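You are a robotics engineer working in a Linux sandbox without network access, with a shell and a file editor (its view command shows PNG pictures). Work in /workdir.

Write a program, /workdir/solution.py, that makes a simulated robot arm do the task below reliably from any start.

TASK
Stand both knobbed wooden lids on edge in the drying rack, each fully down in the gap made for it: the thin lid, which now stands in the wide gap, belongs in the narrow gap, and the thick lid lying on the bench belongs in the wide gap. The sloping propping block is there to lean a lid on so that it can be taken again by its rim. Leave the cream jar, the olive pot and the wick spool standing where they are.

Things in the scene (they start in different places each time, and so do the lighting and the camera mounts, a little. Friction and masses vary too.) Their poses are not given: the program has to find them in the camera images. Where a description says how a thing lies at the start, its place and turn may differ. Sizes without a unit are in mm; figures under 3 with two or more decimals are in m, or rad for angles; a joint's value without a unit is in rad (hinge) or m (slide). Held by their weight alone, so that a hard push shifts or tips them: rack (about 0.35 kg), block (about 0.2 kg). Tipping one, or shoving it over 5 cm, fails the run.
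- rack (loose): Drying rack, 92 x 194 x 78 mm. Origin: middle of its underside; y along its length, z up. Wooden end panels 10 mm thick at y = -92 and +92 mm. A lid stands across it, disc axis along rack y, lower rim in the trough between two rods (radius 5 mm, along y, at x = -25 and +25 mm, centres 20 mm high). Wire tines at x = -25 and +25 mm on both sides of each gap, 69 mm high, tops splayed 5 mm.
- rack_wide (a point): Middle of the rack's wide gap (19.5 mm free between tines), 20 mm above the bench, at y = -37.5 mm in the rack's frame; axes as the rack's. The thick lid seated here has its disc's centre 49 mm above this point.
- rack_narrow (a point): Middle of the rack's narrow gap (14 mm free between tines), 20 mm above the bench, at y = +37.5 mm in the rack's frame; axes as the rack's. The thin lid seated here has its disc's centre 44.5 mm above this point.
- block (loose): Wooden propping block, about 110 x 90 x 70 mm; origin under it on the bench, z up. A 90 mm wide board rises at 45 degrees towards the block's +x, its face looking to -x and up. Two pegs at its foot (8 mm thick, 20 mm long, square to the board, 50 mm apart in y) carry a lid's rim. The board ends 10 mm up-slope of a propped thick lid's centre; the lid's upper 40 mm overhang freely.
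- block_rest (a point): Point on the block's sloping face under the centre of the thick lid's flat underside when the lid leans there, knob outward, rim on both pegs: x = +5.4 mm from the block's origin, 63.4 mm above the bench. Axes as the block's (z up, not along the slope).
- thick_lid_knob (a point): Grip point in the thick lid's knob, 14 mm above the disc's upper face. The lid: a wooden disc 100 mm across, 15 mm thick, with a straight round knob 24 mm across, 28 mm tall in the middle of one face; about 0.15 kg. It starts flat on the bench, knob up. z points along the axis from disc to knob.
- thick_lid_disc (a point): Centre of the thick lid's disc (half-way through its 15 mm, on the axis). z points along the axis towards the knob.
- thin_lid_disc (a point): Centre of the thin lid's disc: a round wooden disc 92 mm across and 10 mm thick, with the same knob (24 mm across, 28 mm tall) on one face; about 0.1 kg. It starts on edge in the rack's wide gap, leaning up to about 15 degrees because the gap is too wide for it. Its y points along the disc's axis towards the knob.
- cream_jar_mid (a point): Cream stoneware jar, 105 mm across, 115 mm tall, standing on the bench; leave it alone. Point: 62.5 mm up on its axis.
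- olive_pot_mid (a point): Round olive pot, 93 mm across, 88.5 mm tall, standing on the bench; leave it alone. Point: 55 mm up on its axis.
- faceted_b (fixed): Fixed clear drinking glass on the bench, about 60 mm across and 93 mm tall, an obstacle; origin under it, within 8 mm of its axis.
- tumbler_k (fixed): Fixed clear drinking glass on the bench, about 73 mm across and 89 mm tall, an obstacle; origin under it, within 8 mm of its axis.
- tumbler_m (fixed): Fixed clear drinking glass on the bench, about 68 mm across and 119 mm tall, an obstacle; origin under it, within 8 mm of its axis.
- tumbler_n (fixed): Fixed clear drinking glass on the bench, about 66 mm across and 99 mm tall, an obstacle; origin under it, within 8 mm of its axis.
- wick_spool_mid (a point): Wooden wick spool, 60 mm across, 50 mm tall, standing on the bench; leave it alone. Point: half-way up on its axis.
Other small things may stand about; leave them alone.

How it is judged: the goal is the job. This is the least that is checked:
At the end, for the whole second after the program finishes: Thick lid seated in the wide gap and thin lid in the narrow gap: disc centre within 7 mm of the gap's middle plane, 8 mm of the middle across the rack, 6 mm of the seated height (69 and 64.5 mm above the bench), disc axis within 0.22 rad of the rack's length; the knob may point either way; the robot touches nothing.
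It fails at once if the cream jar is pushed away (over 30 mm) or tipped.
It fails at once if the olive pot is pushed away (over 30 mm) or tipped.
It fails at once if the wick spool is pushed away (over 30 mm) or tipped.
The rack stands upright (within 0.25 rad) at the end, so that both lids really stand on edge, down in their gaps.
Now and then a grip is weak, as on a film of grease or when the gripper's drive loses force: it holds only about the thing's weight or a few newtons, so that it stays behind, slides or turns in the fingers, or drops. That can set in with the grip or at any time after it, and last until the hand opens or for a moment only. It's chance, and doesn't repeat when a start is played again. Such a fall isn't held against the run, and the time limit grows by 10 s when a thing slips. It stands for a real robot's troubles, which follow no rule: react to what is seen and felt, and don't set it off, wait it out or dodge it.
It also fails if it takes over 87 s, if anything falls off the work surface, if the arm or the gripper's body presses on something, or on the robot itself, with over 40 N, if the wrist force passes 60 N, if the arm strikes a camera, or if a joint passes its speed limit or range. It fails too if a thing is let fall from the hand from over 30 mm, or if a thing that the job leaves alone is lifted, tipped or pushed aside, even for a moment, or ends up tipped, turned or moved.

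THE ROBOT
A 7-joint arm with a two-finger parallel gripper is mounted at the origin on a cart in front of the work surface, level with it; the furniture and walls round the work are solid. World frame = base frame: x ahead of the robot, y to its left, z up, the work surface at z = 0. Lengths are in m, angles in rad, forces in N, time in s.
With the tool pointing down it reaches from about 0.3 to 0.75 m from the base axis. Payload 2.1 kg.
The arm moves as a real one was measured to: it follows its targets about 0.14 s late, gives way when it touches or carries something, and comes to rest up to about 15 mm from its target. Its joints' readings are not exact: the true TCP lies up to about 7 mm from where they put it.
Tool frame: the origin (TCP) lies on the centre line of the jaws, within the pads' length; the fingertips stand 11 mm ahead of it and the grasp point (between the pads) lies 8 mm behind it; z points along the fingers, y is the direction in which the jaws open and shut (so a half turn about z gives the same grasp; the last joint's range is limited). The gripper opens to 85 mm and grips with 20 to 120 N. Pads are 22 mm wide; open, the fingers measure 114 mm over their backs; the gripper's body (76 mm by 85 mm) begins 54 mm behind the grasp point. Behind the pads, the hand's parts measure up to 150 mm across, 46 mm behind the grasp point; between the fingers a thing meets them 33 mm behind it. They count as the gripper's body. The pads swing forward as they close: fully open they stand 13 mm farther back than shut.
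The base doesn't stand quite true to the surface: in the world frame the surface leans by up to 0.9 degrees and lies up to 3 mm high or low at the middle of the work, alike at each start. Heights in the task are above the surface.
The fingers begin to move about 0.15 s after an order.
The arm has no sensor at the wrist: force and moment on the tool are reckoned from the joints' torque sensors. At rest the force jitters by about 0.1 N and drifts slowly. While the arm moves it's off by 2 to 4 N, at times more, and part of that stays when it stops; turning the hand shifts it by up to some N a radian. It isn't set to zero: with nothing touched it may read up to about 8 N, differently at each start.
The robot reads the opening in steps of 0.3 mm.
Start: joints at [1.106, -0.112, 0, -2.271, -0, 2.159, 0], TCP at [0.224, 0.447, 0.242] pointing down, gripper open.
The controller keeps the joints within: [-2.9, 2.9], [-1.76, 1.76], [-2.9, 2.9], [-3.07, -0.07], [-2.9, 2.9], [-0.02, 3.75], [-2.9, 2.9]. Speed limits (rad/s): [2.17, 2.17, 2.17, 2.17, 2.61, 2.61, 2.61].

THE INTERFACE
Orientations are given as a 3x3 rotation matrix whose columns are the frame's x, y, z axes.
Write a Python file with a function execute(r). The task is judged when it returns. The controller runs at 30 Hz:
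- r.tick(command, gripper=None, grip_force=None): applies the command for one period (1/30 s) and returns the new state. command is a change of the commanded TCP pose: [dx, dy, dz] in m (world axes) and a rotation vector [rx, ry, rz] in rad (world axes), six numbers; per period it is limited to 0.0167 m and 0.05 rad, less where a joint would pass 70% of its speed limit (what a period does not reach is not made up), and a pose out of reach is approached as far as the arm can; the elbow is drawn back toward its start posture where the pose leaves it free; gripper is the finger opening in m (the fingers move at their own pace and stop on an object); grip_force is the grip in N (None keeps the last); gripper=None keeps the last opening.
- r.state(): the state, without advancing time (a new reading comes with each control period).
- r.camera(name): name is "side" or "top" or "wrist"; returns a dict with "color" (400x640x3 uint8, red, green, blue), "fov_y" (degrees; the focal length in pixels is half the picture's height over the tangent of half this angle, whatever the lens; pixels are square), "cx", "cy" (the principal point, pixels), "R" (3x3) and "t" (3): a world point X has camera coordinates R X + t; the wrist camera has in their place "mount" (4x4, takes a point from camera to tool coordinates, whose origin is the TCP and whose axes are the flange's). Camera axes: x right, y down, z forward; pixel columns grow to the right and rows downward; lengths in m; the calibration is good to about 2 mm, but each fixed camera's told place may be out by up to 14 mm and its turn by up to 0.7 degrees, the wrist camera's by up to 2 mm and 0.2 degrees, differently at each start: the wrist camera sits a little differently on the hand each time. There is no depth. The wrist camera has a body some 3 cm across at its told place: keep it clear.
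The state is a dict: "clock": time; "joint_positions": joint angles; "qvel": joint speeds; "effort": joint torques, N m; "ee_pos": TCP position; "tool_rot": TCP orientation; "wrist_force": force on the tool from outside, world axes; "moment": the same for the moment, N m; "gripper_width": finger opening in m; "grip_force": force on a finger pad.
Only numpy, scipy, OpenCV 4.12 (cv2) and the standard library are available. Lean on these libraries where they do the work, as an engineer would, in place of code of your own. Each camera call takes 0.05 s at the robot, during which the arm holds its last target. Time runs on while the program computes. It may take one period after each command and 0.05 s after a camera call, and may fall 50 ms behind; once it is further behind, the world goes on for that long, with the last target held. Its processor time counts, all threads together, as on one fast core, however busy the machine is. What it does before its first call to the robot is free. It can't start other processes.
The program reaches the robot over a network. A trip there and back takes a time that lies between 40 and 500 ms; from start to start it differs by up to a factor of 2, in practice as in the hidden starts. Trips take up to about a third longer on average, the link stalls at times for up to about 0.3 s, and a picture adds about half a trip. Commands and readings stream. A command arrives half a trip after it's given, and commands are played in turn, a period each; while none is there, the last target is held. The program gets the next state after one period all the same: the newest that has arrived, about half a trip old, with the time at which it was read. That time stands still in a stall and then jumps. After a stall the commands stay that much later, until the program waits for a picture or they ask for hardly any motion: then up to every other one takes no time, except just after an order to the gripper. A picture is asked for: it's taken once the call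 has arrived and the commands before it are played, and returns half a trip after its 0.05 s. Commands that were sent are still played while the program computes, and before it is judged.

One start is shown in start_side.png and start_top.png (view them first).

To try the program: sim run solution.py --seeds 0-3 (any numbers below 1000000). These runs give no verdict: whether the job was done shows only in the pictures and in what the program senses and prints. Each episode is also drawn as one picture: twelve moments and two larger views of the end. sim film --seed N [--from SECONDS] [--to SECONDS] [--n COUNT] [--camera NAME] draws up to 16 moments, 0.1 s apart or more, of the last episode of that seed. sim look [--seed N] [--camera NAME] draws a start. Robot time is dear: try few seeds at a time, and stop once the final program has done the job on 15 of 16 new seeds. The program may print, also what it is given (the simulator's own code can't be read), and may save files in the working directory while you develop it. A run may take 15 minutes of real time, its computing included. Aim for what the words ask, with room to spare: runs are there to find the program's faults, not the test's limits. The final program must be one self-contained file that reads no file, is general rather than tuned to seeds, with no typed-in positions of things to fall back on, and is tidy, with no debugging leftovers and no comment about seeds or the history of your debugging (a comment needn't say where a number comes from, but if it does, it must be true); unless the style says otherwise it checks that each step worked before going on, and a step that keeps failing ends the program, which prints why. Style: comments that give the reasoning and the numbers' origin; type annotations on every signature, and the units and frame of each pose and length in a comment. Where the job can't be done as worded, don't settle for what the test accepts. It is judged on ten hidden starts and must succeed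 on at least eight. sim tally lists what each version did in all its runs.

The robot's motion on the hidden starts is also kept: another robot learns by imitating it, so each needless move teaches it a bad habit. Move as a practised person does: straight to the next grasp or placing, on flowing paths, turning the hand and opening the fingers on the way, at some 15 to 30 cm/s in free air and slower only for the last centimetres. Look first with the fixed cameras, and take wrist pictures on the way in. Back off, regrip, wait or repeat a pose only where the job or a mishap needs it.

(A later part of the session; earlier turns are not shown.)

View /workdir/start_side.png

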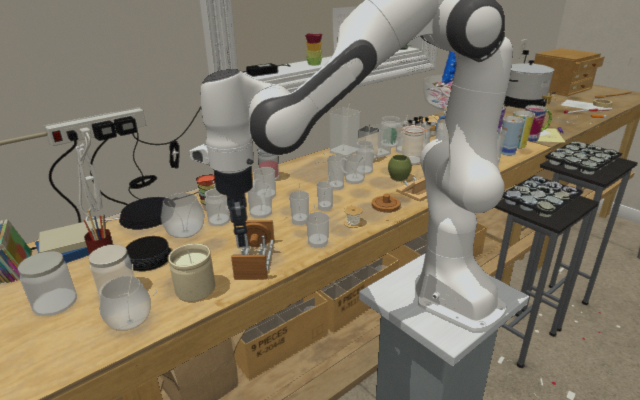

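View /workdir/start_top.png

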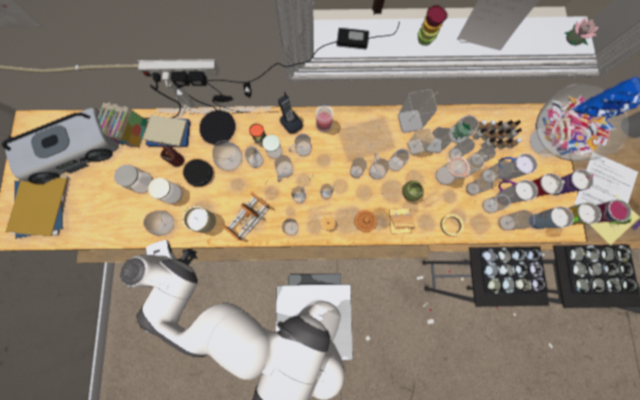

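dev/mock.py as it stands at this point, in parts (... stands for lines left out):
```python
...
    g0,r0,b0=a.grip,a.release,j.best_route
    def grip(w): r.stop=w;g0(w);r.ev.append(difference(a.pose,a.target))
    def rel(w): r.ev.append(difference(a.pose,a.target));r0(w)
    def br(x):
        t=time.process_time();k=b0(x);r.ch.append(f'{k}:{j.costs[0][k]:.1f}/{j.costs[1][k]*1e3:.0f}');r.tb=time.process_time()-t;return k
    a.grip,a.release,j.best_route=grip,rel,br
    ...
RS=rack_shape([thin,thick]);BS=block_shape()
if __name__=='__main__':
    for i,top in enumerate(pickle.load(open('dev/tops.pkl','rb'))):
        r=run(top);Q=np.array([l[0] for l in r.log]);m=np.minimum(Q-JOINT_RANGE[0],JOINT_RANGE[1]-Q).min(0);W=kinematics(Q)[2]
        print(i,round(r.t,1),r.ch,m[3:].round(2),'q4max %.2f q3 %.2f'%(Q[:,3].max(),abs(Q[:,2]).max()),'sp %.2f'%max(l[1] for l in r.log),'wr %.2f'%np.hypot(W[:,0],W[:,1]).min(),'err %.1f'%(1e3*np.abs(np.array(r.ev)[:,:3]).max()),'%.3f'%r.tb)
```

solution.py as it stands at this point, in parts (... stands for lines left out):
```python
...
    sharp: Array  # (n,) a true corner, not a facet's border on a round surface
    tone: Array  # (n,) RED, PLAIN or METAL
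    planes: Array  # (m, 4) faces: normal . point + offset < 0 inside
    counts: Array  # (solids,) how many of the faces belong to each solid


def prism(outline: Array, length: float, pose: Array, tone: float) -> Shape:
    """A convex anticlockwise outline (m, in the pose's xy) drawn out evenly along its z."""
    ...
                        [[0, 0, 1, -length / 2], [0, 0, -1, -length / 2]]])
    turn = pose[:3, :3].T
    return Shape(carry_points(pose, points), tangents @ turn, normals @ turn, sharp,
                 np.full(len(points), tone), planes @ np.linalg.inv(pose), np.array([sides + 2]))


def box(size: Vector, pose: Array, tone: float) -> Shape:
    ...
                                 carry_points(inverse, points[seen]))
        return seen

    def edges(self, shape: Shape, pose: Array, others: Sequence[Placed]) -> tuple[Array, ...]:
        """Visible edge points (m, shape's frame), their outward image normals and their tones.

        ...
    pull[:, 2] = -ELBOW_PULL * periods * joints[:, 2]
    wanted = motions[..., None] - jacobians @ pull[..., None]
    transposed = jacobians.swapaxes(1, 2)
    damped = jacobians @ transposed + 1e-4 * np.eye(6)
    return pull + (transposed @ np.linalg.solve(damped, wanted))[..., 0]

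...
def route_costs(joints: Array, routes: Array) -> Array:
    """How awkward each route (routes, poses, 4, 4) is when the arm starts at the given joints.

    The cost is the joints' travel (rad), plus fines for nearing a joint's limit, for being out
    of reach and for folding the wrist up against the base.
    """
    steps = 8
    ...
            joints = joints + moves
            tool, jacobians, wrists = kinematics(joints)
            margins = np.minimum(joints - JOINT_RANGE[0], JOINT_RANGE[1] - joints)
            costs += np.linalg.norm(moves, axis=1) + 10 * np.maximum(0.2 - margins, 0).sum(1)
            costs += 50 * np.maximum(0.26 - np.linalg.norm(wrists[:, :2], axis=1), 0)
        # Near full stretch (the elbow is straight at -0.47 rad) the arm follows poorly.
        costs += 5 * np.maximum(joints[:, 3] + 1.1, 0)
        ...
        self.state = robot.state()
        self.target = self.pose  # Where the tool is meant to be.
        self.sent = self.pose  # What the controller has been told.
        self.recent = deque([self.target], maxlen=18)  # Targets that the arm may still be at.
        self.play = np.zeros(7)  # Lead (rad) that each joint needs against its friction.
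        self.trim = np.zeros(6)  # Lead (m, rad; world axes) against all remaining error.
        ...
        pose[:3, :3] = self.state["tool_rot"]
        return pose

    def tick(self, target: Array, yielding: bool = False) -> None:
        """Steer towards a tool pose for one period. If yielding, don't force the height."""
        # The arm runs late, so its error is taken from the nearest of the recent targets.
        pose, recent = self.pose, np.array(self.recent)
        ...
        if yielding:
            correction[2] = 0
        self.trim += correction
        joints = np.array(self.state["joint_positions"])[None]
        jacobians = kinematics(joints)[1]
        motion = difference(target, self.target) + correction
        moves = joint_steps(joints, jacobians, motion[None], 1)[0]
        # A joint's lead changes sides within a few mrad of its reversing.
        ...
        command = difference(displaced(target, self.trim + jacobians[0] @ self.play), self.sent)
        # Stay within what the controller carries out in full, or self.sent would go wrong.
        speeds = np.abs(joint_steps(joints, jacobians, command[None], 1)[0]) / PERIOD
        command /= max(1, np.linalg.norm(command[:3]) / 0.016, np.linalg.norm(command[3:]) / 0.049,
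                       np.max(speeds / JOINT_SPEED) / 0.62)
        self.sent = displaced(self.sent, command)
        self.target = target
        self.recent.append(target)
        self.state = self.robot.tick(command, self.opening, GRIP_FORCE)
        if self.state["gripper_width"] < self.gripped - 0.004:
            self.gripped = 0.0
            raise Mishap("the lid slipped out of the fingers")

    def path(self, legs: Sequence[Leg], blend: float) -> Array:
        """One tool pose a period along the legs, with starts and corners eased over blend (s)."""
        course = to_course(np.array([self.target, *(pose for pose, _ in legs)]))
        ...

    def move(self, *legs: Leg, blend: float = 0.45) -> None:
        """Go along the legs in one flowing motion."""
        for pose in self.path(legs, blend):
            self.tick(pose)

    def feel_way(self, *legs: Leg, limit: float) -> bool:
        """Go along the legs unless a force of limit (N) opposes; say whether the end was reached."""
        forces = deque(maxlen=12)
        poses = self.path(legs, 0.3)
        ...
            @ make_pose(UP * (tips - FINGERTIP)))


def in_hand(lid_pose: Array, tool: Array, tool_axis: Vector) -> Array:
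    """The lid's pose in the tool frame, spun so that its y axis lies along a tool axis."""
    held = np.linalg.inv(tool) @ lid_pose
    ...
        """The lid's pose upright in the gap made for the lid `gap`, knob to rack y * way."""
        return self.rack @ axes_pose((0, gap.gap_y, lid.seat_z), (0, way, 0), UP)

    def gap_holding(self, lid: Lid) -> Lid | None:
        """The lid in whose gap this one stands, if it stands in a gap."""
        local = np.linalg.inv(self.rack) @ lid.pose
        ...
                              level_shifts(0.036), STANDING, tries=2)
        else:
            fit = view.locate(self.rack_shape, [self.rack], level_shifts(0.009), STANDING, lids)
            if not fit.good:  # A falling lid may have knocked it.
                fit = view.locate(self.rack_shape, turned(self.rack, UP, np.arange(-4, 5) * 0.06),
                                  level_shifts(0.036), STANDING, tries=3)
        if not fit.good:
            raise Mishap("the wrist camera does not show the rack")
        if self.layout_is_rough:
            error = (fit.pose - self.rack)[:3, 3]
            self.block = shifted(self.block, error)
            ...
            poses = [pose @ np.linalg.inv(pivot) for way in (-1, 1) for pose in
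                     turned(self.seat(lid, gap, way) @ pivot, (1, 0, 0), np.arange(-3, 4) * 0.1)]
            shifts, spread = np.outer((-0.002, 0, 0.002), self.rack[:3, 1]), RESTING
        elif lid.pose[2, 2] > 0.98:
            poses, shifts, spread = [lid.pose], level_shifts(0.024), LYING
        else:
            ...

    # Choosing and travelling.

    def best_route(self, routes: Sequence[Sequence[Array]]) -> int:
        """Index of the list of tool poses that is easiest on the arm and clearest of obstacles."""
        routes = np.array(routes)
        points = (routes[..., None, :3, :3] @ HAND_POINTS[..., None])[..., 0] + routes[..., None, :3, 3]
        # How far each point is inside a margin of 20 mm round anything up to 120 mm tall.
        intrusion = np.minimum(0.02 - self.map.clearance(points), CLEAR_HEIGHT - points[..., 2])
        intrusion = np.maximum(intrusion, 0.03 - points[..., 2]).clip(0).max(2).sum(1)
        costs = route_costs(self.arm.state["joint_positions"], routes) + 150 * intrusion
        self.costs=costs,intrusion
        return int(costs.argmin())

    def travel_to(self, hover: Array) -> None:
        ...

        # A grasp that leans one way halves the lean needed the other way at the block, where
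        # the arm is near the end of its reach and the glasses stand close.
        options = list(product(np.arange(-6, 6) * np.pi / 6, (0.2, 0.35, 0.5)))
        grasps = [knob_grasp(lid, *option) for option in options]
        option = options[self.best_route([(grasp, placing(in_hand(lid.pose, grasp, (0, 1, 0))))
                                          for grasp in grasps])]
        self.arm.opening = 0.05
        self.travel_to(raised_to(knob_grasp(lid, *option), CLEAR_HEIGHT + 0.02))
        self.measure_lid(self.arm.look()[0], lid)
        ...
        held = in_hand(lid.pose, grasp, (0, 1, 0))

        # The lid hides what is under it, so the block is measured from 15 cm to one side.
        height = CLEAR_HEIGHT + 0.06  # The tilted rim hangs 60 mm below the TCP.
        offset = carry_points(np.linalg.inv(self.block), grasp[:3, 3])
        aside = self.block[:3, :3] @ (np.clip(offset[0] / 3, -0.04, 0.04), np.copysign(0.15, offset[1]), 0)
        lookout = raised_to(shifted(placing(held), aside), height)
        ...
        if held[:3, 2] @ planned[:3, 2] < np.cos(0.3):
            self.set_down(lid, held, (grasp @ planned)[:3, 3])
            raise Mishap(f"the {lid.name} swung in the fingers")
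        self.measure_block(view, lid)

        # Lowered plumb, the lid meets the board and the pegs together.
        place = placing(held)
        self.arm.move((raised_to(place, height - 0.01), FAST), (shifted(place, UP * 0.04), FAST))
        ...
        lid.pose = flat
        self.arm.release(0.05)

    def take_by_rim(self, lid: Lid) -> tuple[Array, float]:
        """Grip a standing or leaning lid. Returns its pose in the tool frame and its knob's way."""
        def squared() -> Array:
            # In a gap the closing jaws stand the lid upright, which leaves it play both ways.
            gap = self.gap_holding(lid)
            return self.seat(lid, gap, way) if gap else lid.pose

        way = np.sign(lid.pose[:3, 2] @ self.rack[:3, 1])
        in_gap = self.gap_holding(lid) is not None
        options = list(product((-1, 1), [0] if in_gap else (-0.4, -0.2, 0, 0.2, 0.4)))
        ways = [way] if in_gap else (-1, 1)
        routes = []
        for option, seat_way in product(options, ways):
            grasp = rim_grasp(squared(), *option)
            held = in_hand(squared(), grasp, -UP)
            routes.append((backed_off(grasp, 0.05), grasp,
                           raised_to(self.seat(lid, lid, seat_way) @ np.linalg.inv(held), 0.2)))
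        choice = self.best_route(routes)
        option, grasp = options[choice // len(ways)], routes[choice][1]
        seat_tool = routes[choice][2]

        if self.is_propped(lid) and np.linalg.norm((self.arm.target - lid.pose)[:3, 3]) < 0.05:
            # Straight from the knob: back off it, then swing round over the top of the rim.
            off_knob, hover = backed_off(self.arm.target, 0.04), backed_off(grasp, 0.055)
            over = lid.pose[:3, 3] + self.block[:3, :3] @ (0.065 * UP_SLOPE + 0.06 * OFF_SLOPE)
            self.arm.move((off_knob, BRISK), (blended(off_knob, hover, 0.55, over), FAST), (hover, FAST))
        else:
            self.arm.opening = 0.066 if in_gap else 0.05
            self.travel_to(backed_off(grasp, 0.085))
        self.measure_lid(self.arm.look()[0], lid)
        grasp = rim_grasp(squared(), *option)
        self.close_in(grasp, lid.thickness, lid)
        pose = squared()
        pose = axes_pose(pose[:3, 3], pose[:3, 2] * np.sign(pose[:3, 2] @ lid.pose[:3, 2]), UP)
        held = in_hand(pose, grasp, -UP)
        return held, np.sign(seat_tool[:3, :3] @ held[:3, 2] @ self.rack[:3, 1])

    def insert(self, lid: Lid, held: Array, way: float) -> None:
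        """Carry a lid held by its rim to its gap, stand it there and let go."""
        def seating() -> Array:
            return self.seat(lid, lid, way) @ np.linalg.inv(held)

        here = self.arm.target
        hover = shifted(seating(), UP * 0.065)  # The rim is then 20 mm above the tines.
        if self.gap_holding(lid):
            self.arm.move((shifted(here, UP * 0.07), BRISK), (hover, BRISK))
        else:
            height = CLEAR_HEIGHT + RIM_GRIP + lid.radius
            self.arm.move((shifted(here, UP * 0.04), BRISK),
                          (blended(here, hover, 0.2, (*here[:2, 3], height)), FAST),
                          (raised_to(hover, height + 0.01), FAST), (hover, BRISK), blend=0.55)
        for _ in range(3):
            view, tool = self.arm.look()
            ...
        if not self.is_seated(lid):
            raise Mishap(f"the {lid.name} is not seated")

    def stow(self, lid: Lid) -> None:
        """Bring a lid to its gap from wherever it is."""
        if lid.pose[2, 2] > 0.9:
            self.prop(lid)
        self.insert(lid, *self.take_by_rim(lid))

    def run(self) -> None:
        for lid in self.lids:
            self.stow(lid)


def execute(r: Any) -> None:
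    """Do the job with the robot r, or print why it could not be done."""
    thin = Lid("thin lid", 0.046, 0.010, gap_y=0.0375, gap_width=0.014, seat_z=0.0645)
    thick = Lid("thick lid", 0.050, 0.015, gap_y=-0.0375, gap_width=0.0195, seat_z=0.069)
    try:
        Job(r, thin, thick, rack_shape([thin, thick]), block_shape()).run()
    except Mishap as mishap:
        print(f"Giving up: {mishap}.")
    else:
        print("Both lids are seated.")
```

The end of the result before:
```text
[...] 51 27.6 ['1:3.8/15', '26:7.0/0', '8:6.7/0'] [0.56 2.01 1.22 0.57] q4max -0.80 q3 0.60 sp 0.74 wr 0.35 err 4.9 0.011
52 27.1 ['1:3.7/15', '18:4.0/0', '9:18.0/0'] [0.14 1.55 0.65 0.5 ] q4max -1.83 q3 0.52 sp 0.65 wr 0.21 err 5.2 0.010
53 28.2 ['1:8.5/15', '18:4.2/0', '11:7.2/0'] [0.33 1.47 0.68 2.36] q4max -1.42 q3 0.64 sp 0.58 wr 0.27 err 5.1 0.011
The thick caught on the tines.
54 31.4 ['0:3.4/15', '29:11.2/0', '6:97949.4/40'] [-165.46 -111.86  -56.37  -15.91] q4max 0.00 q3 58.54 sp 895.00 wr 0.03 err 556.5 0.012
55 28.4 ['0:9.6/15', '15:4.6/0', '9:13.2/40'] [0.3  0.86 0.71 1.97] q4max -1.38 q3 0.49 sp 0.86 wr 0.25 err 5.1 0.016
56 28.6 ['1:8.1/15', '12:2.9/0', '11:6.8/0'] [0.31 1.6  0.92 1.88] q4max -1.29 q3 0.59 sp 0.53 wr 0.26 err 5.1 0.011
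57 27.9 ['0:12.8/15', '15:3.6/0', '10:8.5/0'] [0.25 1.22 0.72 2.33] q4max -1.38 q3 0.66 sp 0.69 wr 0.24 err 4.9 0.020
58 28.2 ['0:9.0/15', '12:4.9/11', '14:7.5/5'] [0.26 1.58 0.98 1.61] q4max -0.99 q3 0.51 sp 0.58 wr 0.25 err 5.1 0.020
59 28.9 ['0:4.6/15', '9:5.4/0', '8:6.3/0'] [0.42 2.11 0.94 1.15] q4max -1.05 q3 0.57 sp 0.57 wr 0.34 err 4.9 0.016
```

```bash
cd /workdir; python3 - <<'EOF'
def sub(s,a,b):
    assert s.count(a)==1,(a,s.count(a)); return s.replace(a,b)
s=open('dev/p4_arm.py').read()
s=sub(s,'''            costs += np.linalg.norm(moves, axis=1) + 10 * np.maximum(0.2 - margins, 0).sum(1)
            costs += 50 * np.maximum(0.26 - np''','''            travel = np.linalg.norm(moves, axis=1)
            costs += travel + travel ** 2 + 10 * np.maximum(0.25 - margins, 0).sum(1)
            costs += 50 * np.maximum(0.23 - np''')
s=sub(s,'''    The cost is the joints' travel (rad), plus fines for nearing a joint's limit, for being out
    of reach and for folding the wrist up against the base.''','''    The cost is the joints' travel (rad), plus fines for sudden swings, for nearing a joint's
    limit, for being out of reach and for folding the wrist up against the base.''')
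s=sub(s,'''        self.recent = deque(''','''        self.joints = np.array([self.state["joint_positions"]])  # What it makes of that (rad).
        self.recent = deque(''')
s=sub(s,'''    def tick(self, target: Array, yielding: bool = False) -> None:
        """Steer towards a tool pose for one period. If yielding, don't force the height."""''','''    def tick(self, target: Array, yielding: bool = False) -> float:
        """Steer towards a tool pose for one period. If yielding, don't force the height.

        Returns how many periods the step would have needed; above 1 some of it is left over.
        """''')
s=sub(s,'''        joints = np.array(self.state["joint_positions"])[None]
        jacobians = kinematics(joints)[1]
''','''        joints = self.joints
        tools, jacobians, _ = kinematics(joints)
''')
s=sub(s,'''        command /= max(1, np.linalg.norm(command[:3]) / 0.016, np.linalg.norm(command[3:]) / 0.049,
                       np.max(speeds / JOINT_SPEED) / 0.62)
        self.sent = displaced(self.sent, command)
''','''        load = max(np.linalg.norm(command[:3]) / 0.016, np.linalg.norm(command[3:]) / 0.049,
                   np.max(speeds / JOINT_SPEED) / 0.6)
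        command /= max(load, 1)
        self.sent = displaced(self.sent, command)
        moves = joint_steps(joints, jacobians, difference(self.sent, tools[0])[None], 1)
        self.joints = np.clip(joints + moves, *JOINT_RANGE)
''')
s=sub(s,'''slipped out of the fingers")
''','''slipped out of the fingers")
        return load
''')
s=sub(s,'''        for pose in self.path(legs, blend):
            self.tick(pose)
''','''        for pose in self.path(legs, blend):
            for _ in range(3):  # Where a joint can't keep up, the path waits for it.
                if self.tick(pose) < 2:
                    break
''')
s=sub(s,"1e-4 * np.eye(6)","4e-4 * np.eye(6)")
open('dev/p4_arm.py','w').write(s)

s=open('dev/p5_job.py').read()
s=sub(s,"(0.2, 0.35, 0.5)))","(0.2, 0.35, 0.5, 0.62)))")
s=sub(s,'''        option = options[self.best_route([(grasp, placing(in_hand(lid.pose, grasp, (0, 1, 0))))
                                          for grasp in grasps])]
''','''        places = [placing(in_hand(lid.pose, grasp, (0, 1, 0))) for grasp in grasps]
        height = CLEAR_HEIGHT + 0.06  # The tilted rim hangs 60 mm below the TCP.
        option = options[self.best_route([(grasp, raised_to(place, height), place)
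                                          for grasp, place in zip(grasps, places)])]
''')
s=sub(s,'''        height = CLEAR_HEIGHT + 0.06  # The tilted rim hangs 60 mm below the TCP.
        offset''','''        offset''')
s=sub(s,'''    def best_route(self, routes: Sequence[Sequence[Array]]) -> int:
        """Index of the list of tool poses that is easiest on the arm and clearest of obstacles."""''','''    def best_route(self, routes: Sequence[Sequence[Array]], fines: Vector | float = 0.0) -> int:
        """Index of the list of tool poses that is easiest on the arm and clearest of obstacles."""''')
s=sub(s,'''        costs = route_costs(self.arm.state["joint_positions"], routes) + 150 * intrusion
        self.costs=costs,intrusion
''','''        costs = route_costs(self.arm.joints, routes) + 150 * intrusion + fines
        self.costs=costs,intrusion
        if costs.min() > 60:  # Ordinary routes cost 5 to 25.
            raise Mishap("the hand has no clear way to the lid")
''')
a=s.index("    def take_by_rim");b=s.index("    def insert")
s=s[:a]+'''    def take_by_rim(self, lid: Lid) -> tuple[Array, float]:
        """Grip a standing or leaning lid. Returns its pose in the tool frame and its knob's way."""
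        def as_gripped(lift: float) -> Array:
            # In a gap the closing jaws stand the lid upright, which leaves it play both ways.
            gap = self.gap_holding(lid)
            return self.seat(lid, gap, self.knob_way(lid.pose)) if gap else stood_up(lid, lift)

        # Where the arm is cramped, the hand can come in steeper and lift the rim as it closes.
        in_gap = self.gap_holding(lid) is not None
        options = list(product((-1, 1), [0], [0], [self.knob_way(lid.pose)]) if in_gap else
                       product((-1, 1), (-0.4, -0.2, 0, 0.2, 0.4), (0, 0.2), (-1, 1)))
        routes = []
        for side, swing, lift, way in options:
            grasp = rim_grasp(as_gripped(lift), side, swing)
            seated = self.seat(lid, lid, way) @ np.linalg.inv(in_hand(as_gripped(lift), grasp, -UP))
            routes.append((backed_off(grasp, 0.055), grasp, self.lifted(lid, grasp, seated),
                           shifted(seated, UP * 0.1)))
        fines = [2 * abs(swing) + 15 * lift for _, swing, lift, _ in options]
        side, swing, lift, way = options[self.best_route(routes, fines)]

        grasp = rim_grasp(as_gripped(lift), side, swing)
        # Wide enough for the rim as it leans: up to 22 mm off the middle in the wide gap.
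        opening = 0.068 if in_gap else 0.044 + 0.12 * lift
        if self.is_propped(lid) and np.linalg.norm((self.arm.target - lid.pose)[:3, 3]) < 0.05:
            # Straight from the knob: back off it, then swing round over the top of the rim.
            off_knob, hover = backed_off(self.arm.target, 0.04), backed_off(grasp, 0.055)
            over = lid.pose[:3, 3] + self.block[:3, :3] @ (0.065 * UP_SLOPE + 0.06 * OFF_SLOPE)
            self.arm.opening = opening
            self.arm.move((off_knob, BRISK), (blended(off_knob, hover, 0.55, over), FAST), (hover, FAST))
        else:
            self.arm.opening = opening
            self.travel_to(backed_off(grasp, 0.085))
        self.measure_lid(self.arm.look()[0], lid)
        grasp = rim_grasp(as_gripped(lift), side, swing)
        self.close_in(grasp, lid.thickness, lid)
        held = in_hand(as_gripped(lift), grasp, -UP)
        return held, self.knob_way(lid.pose) if in_gap else way

    @staticmethod
    def lifted(lid: Lid, grasp: Array, seated: Array) -> Array:
        """Tool pose above a rim grasp, where the hanging lid clears everything on the bench."""
        return blended(grasp, seated, 0.25, (*grasp[:2, 3], CLEAR_HEIGHT + RIM_GRIP + lid.radius))

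'''+s[b:]
s=sub(s,'''            height = CLEAR_HEIGHT + RIM_GRIP + lid.radius
            self.arm.move((shifted(here, UP * 0.04), BRISK),
                          (blended(here, hover, 0.2, (*here[:2, 3], height)), FAST),
                          (raised_to(hover, height + 0.01), FAST), (hover, BRISK), blend=0.55)''','''            top = self.lifted(lid, here, hover)
            self.arm.move((shifted(here, UP * 0.04), BRISK), (top, FAST),
                          (raised_to(hover, top[2, 3] + 0.01), FAST), (hover, BRISK), blend=0.55)''')
s=sub(s,'''def in_hand(''','''def stood_up(lid: Lid, angle: float) -> Array:
    """The pose of a leaning lid once it is tipped up by an angle (rad) about its lowest point."""
    pose = axes_pose(lid.pose[:3, 3], lid.pose[:3, 2], UP)
    face_up = np.sign(pose[2, 2])
    foot = make_pose((0, -lid.radius, -face_up * lid.thickness / 2))
    return pose @ foot @ make_pose(turn=(face_up * angle, 0, 0)) @ np.linalg.inv(foot)


def in_hand(''')
s=sub(s,'''    def gap_holding(''','''    def knob_way(self, lid_pose: Array) -> float:
        """+1 if the knob points along the rack's y axis, -1 if against it."""
        return float(np.sign(lid_pose[:3, 2] @ self.rack[:3, 1]))

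    def gap_holding(''')
# a held lid must not be dropped because a picture is poor
s=sub(s,'''        self.measure_block(view, lid)

''','''        self.measure_block(view, lid)

''')
s=sub(s,'''        if not fit.good:
            raise Mishap("the wrist camera does not show the block")
        self.block = fit.pose
''','''        if fit.good:
            self.block = fit.pose
        else:  # That is good to some 5 mm, which the pegs can take up.
            print("The wrist camera does not show the block; going by its earlier place.")
''')
s=sub(s,"        elif lid.pose[2, 2] > 0.98:","        elif lid.pose[2, 2] > 0.995:")
a=s.index("    def stow(");b=s.index("def execute")
s=s[:a]+'''    def stow(self, lid: Lid) -> None:
        """Bring a lid to its gap from wherever it is."""
        if lid.pose[2, 2] > 0.85:  # Too flat to get a finger under its rim.
            self.prop(lid)
        self.insert(lid, *self.take_by_rim(lid))

    # Recovering.

    def spot(self, view: View, lid: Lid) -> bool:
        """Look for a lid that may lie anyhow; if it is found, update its pose."""
        things = [(self.rack_shape, self.rack), (self.block_shape, self.block),
                  *((other.shape, other.pose) for other in self.lids if other is not lid)]
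        red = view.red_wood(things)
        count, labels, stats, middles = cv2.connectedComponentsWithStats(red)
        # Axes spread evenly over the sphere, some 20 degrees apart.
        rises = np.linspace(-1, 1, 100)
        turns = np.arange(100) * np.pi * (3 - np.sqrt(5))
        axes = np.column_stack([np.sqrt(1 - rises ** 2) * np.cos(turns),
                                np.sqrt(1 - rises ** 2) * np.sin(turns), rises])
        best, best_rank = None, 0.0
        for label in sorted(range(1, count), key=lambda i: -stats[i, cv2.CC_STAT_AREA])[:3]:
            ray = view.ray(middles[label])
            if ray[2] > -0.3 or stats[label, cv2.CC_STAT_AREA] < 500:
                continue
            # It lies on the bench or on something up to a glass's height.
            along = np.outer(np.array((0.01, 0.03, 0.05, 0.07, 0.1)) / ray[2], ray)
            middle = view.eye - ray * view.eye[2] / ray[2] + along[2]
            shifts = (along[:, None] - along[2] + level_shifts(0.015, 0.005)).reshape(-1, 3)
            finds = view.search(lid.shape, [axis_pose(middle, axis) for axis in axes], shifts, blur=3.0)
            for find in finds[:12]:
                fit = view.refine(lid.shape, view.refine(lid.shape, find.pose, LOOSE, things).pose,
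                                  LOOSE, things)
                # Edges alone can mislead; the lid must also account for the red patch.
                outline = view.silhouette(lid.shape, fit.pose) > 0
                rank = fit.score * np.mean(outline[labels == label]) ** 2
                if fit.good and rank > best_rank:
                    best, best_rank = fit, rank
            if best_rank > 0.45:
                lid.pose = best.pose
                return True
        return False

    def recover(self, lid: Lid) -> None:
        """After a mishap, let go, rise and find the lid again."""
        self.arm.give_way()
        self.arm.release(max(self.arm.opening, self.arm.state["gripper_width"] + 0.015))
        self.arm.opening = 0.085  # Wide open, the fingers hide least.
        here = self.arm.target
        legs = [(backed_off(here, 0.04), BRISK)] if here[2, 3] < CLEAR_HEIGHT else []
        # A picture from this height spans 0.6 m of the bench. The lid may have rolled.
        for aside in (0, -0.25 * np.sign(here[1, 3]), -0.5 * np.sign(here[1, 3]), 0.15 * np.sign(here[1, 3])):
            place = (np.clip(here[0, 3], 0.45, 0.55), here[1, 3] + aside, 0.27)
            lookout = axes_pose(place, -UP, here[:3, 1] if aside == 0 else (0, -1, 0))
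            self.arm.move(*legs, (lookout, FAST))
            legs = []
            view, _ = self.arm.look()
            if np.linalg.norm(self.rack[:2, 3] - place[:2]) < 0.15:
                self.measure_rack(view)
            if self.spot(view, lid):
                return
        raise Mishap(f"the {lid.name} is nowhere to be seen")

    def run(self) -> None:
        """Seat both lids, the thin one first, since it starts in the thick one's gap."""
        for lid in self.lids:
            for attempt in range(1, ATTEMPTS + 1):
                try:
                    self.stow(lid)
                    break
                except Mishap as mishap:
                    if self.arm.gripped or attempt == ATTEMPTS:
                        raise
                    print(f"Mishap at {self.arm.state['clock']:.1f} s: {mishap}.")
                self.recover(lid)
                if self.is_seated(lid):
                    break


'''+s[b:]
open('dev/p5_job.py','w').write(s)

s=open('dev/p3_vision.py').read()
s=sub(s,'''    def edges(self''','''    def silhouette(self, shape: Shape, pose: Array) -> Array:
        """A mask of the pixels that the shape's red parts cover."""
        mask = np.zeros(self.redness.shape, np.uint8)
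        pixels = np.rint(self.project(carry_points(pose, shape.points))).astype(np.int32)
        for part, tone in zip(np.split(pixels, np.cumsum(shape.sizes)[:-1]),
                              shape.tone[np.cumsum(shape.sizes) - 1]):
            if tone == RED:
                cv2.fillConvexPoly(mask, cv2.convexHull(part), 1)
        return mask

    def red_wood(self, known: Sequence[Placed]) -> Array:
        """A mask of the pixels with the lids' colour that the known things don't account for."""
        red = np.uint8((cv2.blur(self.redness, (3, 3)) > 0.35) & (self.colour[..., 0] > 35))
        for shape, pose in known:
            red[cv2.dilate(self.silhouette(shape, pose), np.ones((5, 5))) > 0] = 0
        red = cv2.morphologyEx(red, cv2.MORPH_OPEN, np.ones((5, 5)))
        return cv2.morphologyEx(red, cv2.MORPH_CLOSE, np.ones((15, 15)))  # Across the tines.

    def edges(self''')
open('dev/p3_vision.py','w').write(s)
s=open('dev/p1_geom.py').read()
s=sub(s,'''belong to each solid
''','''belong to each solid
    sizes: Array  # (solids,) how many of the points do
''')
s=sub(s,"planes @ np.linalg.inv(pose), np.array([sides + 2]))","planes @ np.linalg.inv(pose),\n                 np.array([sides + 2]), np.array([len(points)]))")
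open('dev/p1_geom.py','w').write(s)
s=open('dev/mock.py').read()
s=s.replace("def br(x):","def br(x,*f):").replace("k=b0(x)","k=b0(x,*f)").replace("r=run(top);","r=run(top);")
open('dev/mock.py','w').write(s)
EOF
cat dev/p[1-9]_*.py > solution.py; OMP_NUM_THREADS=1 python3 dev/mock.py
```

```text
0 28.6 ['0:8.5/15', '11:8.2/21', '21:7.5/0'] [0.32 1.31 1.12 0.39] q4max -1.74 q3 0.54 sp 0.60 wr 0.26 err 4.9 0.029
1 27.5 ['1:4.8/15', '21:5.7/1', '17:8.7/0'] [0.59 1.81 0.59 0.75] q4max -1.22 q3 0.48 sp 0.56 wr 0.38 err 5.1 0.030
2 29.0 ['0:8.1/15', '8:6.4/12', '24:8.0/0'] [0.37 1.66 1.23 0.76] q4max -1.33 q3 0.50 sp 0.56 wr 0.28 err 5.1 0.018
3 29.6 ['1:9.4/15', '15:6.1/1', '25:9.9/0'] [0.27 1.65 1.26 0.42] q4max -1.85 q3 0.66 sp 0.61 wr 0.25 err 4.5 0.017
4 26.4 ['1:3.8/15', '20:6.6/0', '16:9.1/0'] [0.33 1.34 0.66 2.41] q4max -1.08 q3 0.61 sp 0.62 wr 0.31 err 5.1 0.017
5 28.7 ['0:13.7/15', '12:5.8/0', '24:7.6/0'] [0.22 1.8  1.01 1.03] q4max -1.42 q3 0.60 sp 0.56 wr 0.23 err 4.9 0.017
6 28.8 ['0:13.7/15', '20:4.9/0', '20:9.1/0'] [0.26 1.8  0.77 2.34] q4max -1.24 q3 0.62 sp 0.53 wr 0.24 err 4.8 0.017
7 27.5 ['1:4.2/15', '20:6.1/0', '12:9.9/0'] [0.33 1.74 0.72 1.95] q4max -1.58 q3 0.74 sp 0.54 wr 0.28 err 4.7 0.022
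8 28.0 ['1:8.0/15', '16:3.5/0', '21:9.2/0'] [0.33 1.71 0.91 1.93] q4max -1.80 q3 0.64 sp 0.50 wr 0.28 err 5.1 0.016
9 28.5 ['1:7.2/15', '16:5.1/0', '21:11.3/0'] [0.26 1.02 0.87 1.7 ] q4max -1.46 q3 0.67 sp 0.62 wr 0.26 err 5.1 0.017
10 27.0 ['1:3.7/15', '21:7.1/0', '12:7.9/0'] [0.39 1.85 0.48 2.15] q4max -1.21 q3 0.65 sp 0.67 wr 0.31 err 4.9 0.016
11 26.1 ['1:4.0/15', '20:4.7/0', '16:9.5/0'] [0.34 1.42 0.69 2.34] q4max -1.53 q3 0.75 sp 0.62 wr 0.28 err 5.1 0.017
12 27.0 ['1:4.3/15', '38:7.1/0', '16:7.0/0'] [0.53 1.66 1.24 0.29] q4max -1.53 q3 0.55 sp 0.60 wr 0.35 err 4.9 0.017
13 27.1 ['1:4.6/15', '38:6.7/0', '16:8.0/0'] [0.33 1.58 1.24 0.37] q4max -1.52 q3 0.64 sp 0.60 wr 0.28 err 4.9 0.017
14 28.1 ['1:5.1/15', '16:4.8/0', '15:10.0/1'] [0.56 2.13 0.83 1.11] q4max -1.57 q3 0.51 sp 0.51 wr 0.35 err 5.1 0.017
15 25.8 ['1:3.8/15', '20:5.3/0', '16:8.8/0'] [0.31 1.67 0.68 2.28] q4max -1.42 q3 0.75 sp 0.61 wr 0.29 err 4.9 0.017
16 27.9 ['0:5.2/15', '16:5.2/0', '12:7.2/0'] [0.41 1.82 0.82 1.28] q4max -1.81 q3 0.58 sp 0.52 wr 0.30 err 4.9 0.017
17 28.3 ['0:5.0/15', '16:5.0/0', '8:9.9/0'] [0.27 1.33 0.91 1.15] q4max -1.37 q3 0.56 sp 0.62 wr 0.26 err 5.1 0.017
18 27.8 ['1:3.8/15', '16:6.5/0', '10:12.4/0'] [0.36 1.65 0.77 1.99] q4max -1.19 q3 0.60 sp 0.62 wr 0.29 err 5.1 0.017
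19 26.5 ['1:3.7/15', '20:5.4/0', '12:10.0/0'] [0.35 1.68 0.68 2.31] q4max -1.44 q3 0.76 sp 0.56 wr 0.29 err 5.1 0.017
20 30.4 ['1:10.9/15', '12:7.1/11', '21:12.3/0'] [0.22 1.15 1.02 0.57] q4max -1.61 q3 0.55 sp 0.62 wr 0.24 err 5.0 0.017
21 28.8 ['0:8.2/15', '9:4.8/0', '24:6.7/0'] [0.3  1.72 1.26 0.47] q4max -1.73 q3 0.47 sp 0.60 wr 0.26 err 5.0 0.017
22 27.4 ['0:4.2/15', '20:6.0/5', '13:6.9/0'] [0.58 1.94 0.85 2.12] q4max -1.12 q3 0.52 sp 0.47 wr 0.37 err 4.9 0.018
23 26.8 ['1:3.8/15', '21:6.4/0', '12:9.2/0'] [0.33 1.32 0.49 2.32] q4max -1.36 q3 0.67 sp 0.62 wr 0.28 err 5.1 0.023
24 29.5 ['1:8.8/15', '14:6.0/1', '24:8.0/0'] [0.3  1.52 1.16 0.3 ] q4max -1.40 q3 0.61 sp 0.60 wr 0.26 err 4.8 0.019
25 29.0 ['0:10.5/15', '13:7.5/0', '20:9.7/0'] [0.31 1.33 1.08 0.87] q4max -1.24 q3 0.57 sp 0.61 wr 0.26 err 5.0 0.020
26 27.1 ['0:4.8/15', '20:6.2/0', '17:8.1/0'] [0.34 1.7  0.68 1.91] q4max -1.32 q3 0.58 sp 0.62 wr 0.31 err 5.2 0.018
27 27.3 ['1:5.2/15', '38:6.8/0', '12:7.5/0'] [0.45 1.53 1.17 0.29] q4max -1.28 q3 0.50 sp 0.60 wr 0.32 err 4.9 0.023
28 26.5 ['1:3.9/15', '20:6.4/1', '12:9.1/1'] [0.31 1.89 0.69 2.14] q4max -1.17 q3 0.82 sp 0.57 wr 0.28 err 4.8 0.017
29 27.3 ['1:4.5/15', '32:7.0/0', '16:8.6/0'] [0.39 1.71 1.04 0.88] q4max -1.46 q3 0.66 sp 0.58 wr 0.30 err 4.9 0.018
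30 28.8 ['1:8.8/15', '12:4.6/0', '25:8.6/0'] [0.3  1.58 0.98 0.99] q4max -1.66 q3 0.58 sp 0.58 wr 0.26 err 4.9 0.017
31 27.3 ['0:4.2/15', '11:11.5/20', '17:7.7/0'] [0.42 1.64 1.22 0.29] q4max -1.28 q3 0.66 sp 0.60 wr 0.31 err 4.9 0.018
32 30.6 ['0:9.8/15', '6:7.7/1', '20:9.9/0'] [0.3  1.26 1.03 0.28] q4max -1.25 q3 0.57 sp 0.61 wr 0.26 err 4.9 0.018
33 27.2 ['1:4.9/15', '33:6.0/0', '8:8.7/7'] [0.33 1.48 1.16 0.7 ] q4max -1.24 q3 0.53 sp 0.60 wr 0.28 err 4.9 0.017
34 29.2 ['1:9.9/15', '12:4.3/0', '21:12.4/0'] [0.25 1.09 1.03 1.47] q4max -1.59 q3 0.66 sp 0.62 wr 0.26 err 5.1 0.018
35 29.3 ['1:8.6/15', '20:7.1/0', '23:12.4/0'] [0.37 1.49 0.73 2.36] q4max -1.14 q3 0.59 sp 0.61 wr 0.28 err 4.6 0.016
36 27.8 ['0:4.7/15', '16:5.0/1', '12:7.3/0'] [0.52 1.95 0.89 0.83] q4max -1.33 q3 0.53 sp 0.48 wr 0.34 err 4.9 0.017
37 27.8 ['1:7.7/15', '13:6.1/0', '21:7.0/0'] [0.32 1.7  1.08 0.77] q4max -1.34 q3 0.48 sp 0.60 wr 0.26 err 5.0 0.017
38 27.2 ['0:4.0/15', '20:5.3/0', '13:8.6/0'] [0.41 1.66 0.76 2.2 ] q4max -1.22 q3 0.67 sp 0.62 wr 0.30 err 5.1 0.016
39 28.3 ['0:11.1/15', '16:3.7/0', '20:8.9/0'] [0.26 1.63 0.94 2.04] q4max -1.62 q3 0.65 sp 0.48 wr 0.24 err 5.1 0.017
40 29.6 ['0:11.4/15', '15:5.5/0', '20:7.2/0'] [0.23 1.48 1.19 0.68] q4max -1.68 q3 0.42 sp 0.60 wr 0.23 err 4.9 0.019
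41 27.2 ['0:5.2/15', '38:6.8/6', '13:7.7/0'] [0.43 1.68 1.25 0.33] q4max -1.83 q3 0.59 sp 0.60 wr 0.31 err 4.9 0.018
42 28.5 ['1:7.6/15', '20:7.2/0', '21:9.9/0'] [0.31 1.14 0.73 1.58] q4max -1.11 q3 0.49 sp 0.63 wr 0.28 err 5.1 0.016
43 27.4 ['1:6.9/15', '24:5.4/0', '21:7.3/0'] [0.32 1.67 0.67 2.22] q4max -1.59 q3 0.57 sp 0.58 wr 0.29 err 5.1 0.017
44 29.7 ['1:8.0/15', '20:5.6/0', '20:10.3/0'] [0.3  1.5  0.71 0.12] q4max -1.56 q3 0.56 sp 0.54 wr 0.27 err 4.9 0.017
45 27.1 ['1:5.6/15', '20:5.7/1', '17:6.8/0'] [0.33 1.97 0.68 1.26] q4max -1.47 q3 0.41 sp 0.56 wr 0.31 err 5.1 0.016
46 30.3 ['1:9.3/15', '4:5.5/1', '23:12.6/0'] [0.26 1.52 1.22 0.36] q4max -1.73 q3 0.51 sp 0.53 wr 0.25 err 4.9 0.029
47 27.1 ['1:3.8/15', '38:8.2/6', '12:7.1/0'] [0.5  1.79 1.27 0.28] q4max -1.54 q3 0.61 sp 0.60 wr 0.33 err 4.9 0.017
48 29.6 ['1:8.9/15', '8:5.8/0', '25:10.7/0'] [0.32 1.34 1.07 0.72] q4max -1.50 q3 0.64 sp 0.61 wr 0.27 err 4.7 0.016
49 27.3 ['0:4.0/15', '20:6.7/0', '11:11.8/20'] [0.51 2.16 0.76 1.95] q4max -1.02 q3 0.45 sp 0.58 wr 0.35 err 4.9 0.016
50 28.0 ['1:4.4/15', '16:5.9/0', '13:9.5/0'] [0.38 1.6  0.76 0.52] q4max -1.34 q3 0.54 sp 0.54 wr 0.30 err 5.1 0.017
51 27.8 ['1:4.2/15', '35:9.2/1', '16:8.7/0'] [0.57 1.92 1.19 0.46] q4max -1.09 q3 0.58 sp 0.60 wr 0.35 err 4.8 0.016
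52 27.3 ['1:4.0/15', '20:5.7/3', '19:12.4/0'] [0.23 1.78 0.71 0.5 ] q4max -1.82 q3 0.43 sp 0.57 wr 0.24 err 5.2 0.017
53 28.3 ['1:9.8/15', '24:6.1/0', '21:9.2/0'] [0.33 1.47 0.68 2.36] q4max -1.42 q3 0.62 sp 0.58 wr 0.27 err 5.1 0.016
54 27.7 ['0:3.7/15', '39:12.6/0', '17:12.1/23'] [0.48 1.64 1.17 0.25] q4max -1.01 q3 0.60 sp 0.61 wr 0.33 err 4.9 0.027
55 29.7 ['0:9.9/15', '12:6.6/0', '20:12.3/0'] [0.3  0.85 0.95 1.06] q4max -1.38 q3 0.65 sp 0.63 wr 0.25 err 5.1 0.018
56 28.7 ['1:8.4/15', '16:4.4/0', '21:8.6/0'] [0.31 1.6  0.92 1.88] q4max -1.29 q3 0.58 sp 0.53 wr 0.26 err 5.1 0.018
57 28.0 ['0:12.4/15', '20:5.2/0', '20:9.6/0'] [0.25 1.22 0.72 2.33] q4max -1.38 q3 0.64 sp 0.62 wr 0.24 err 4.8 0.017
58 28.1 ['0:8.1/15', '9:6.8/15', '28:7.8/5'] [0.26 1.57 1.19 0.67] q4max -1.26 q3 0.50 sp 0.60 wr 0.25 err 4.9 0.016
59 29.4 ['0:5.1/15', '9:8.0/0', '8:7.7/0'] [0.52 1.76 1.21 0.55] q4max -1.27 q3 0.55 sp 0.59 wr 0.34 err 4.9 0.017
```

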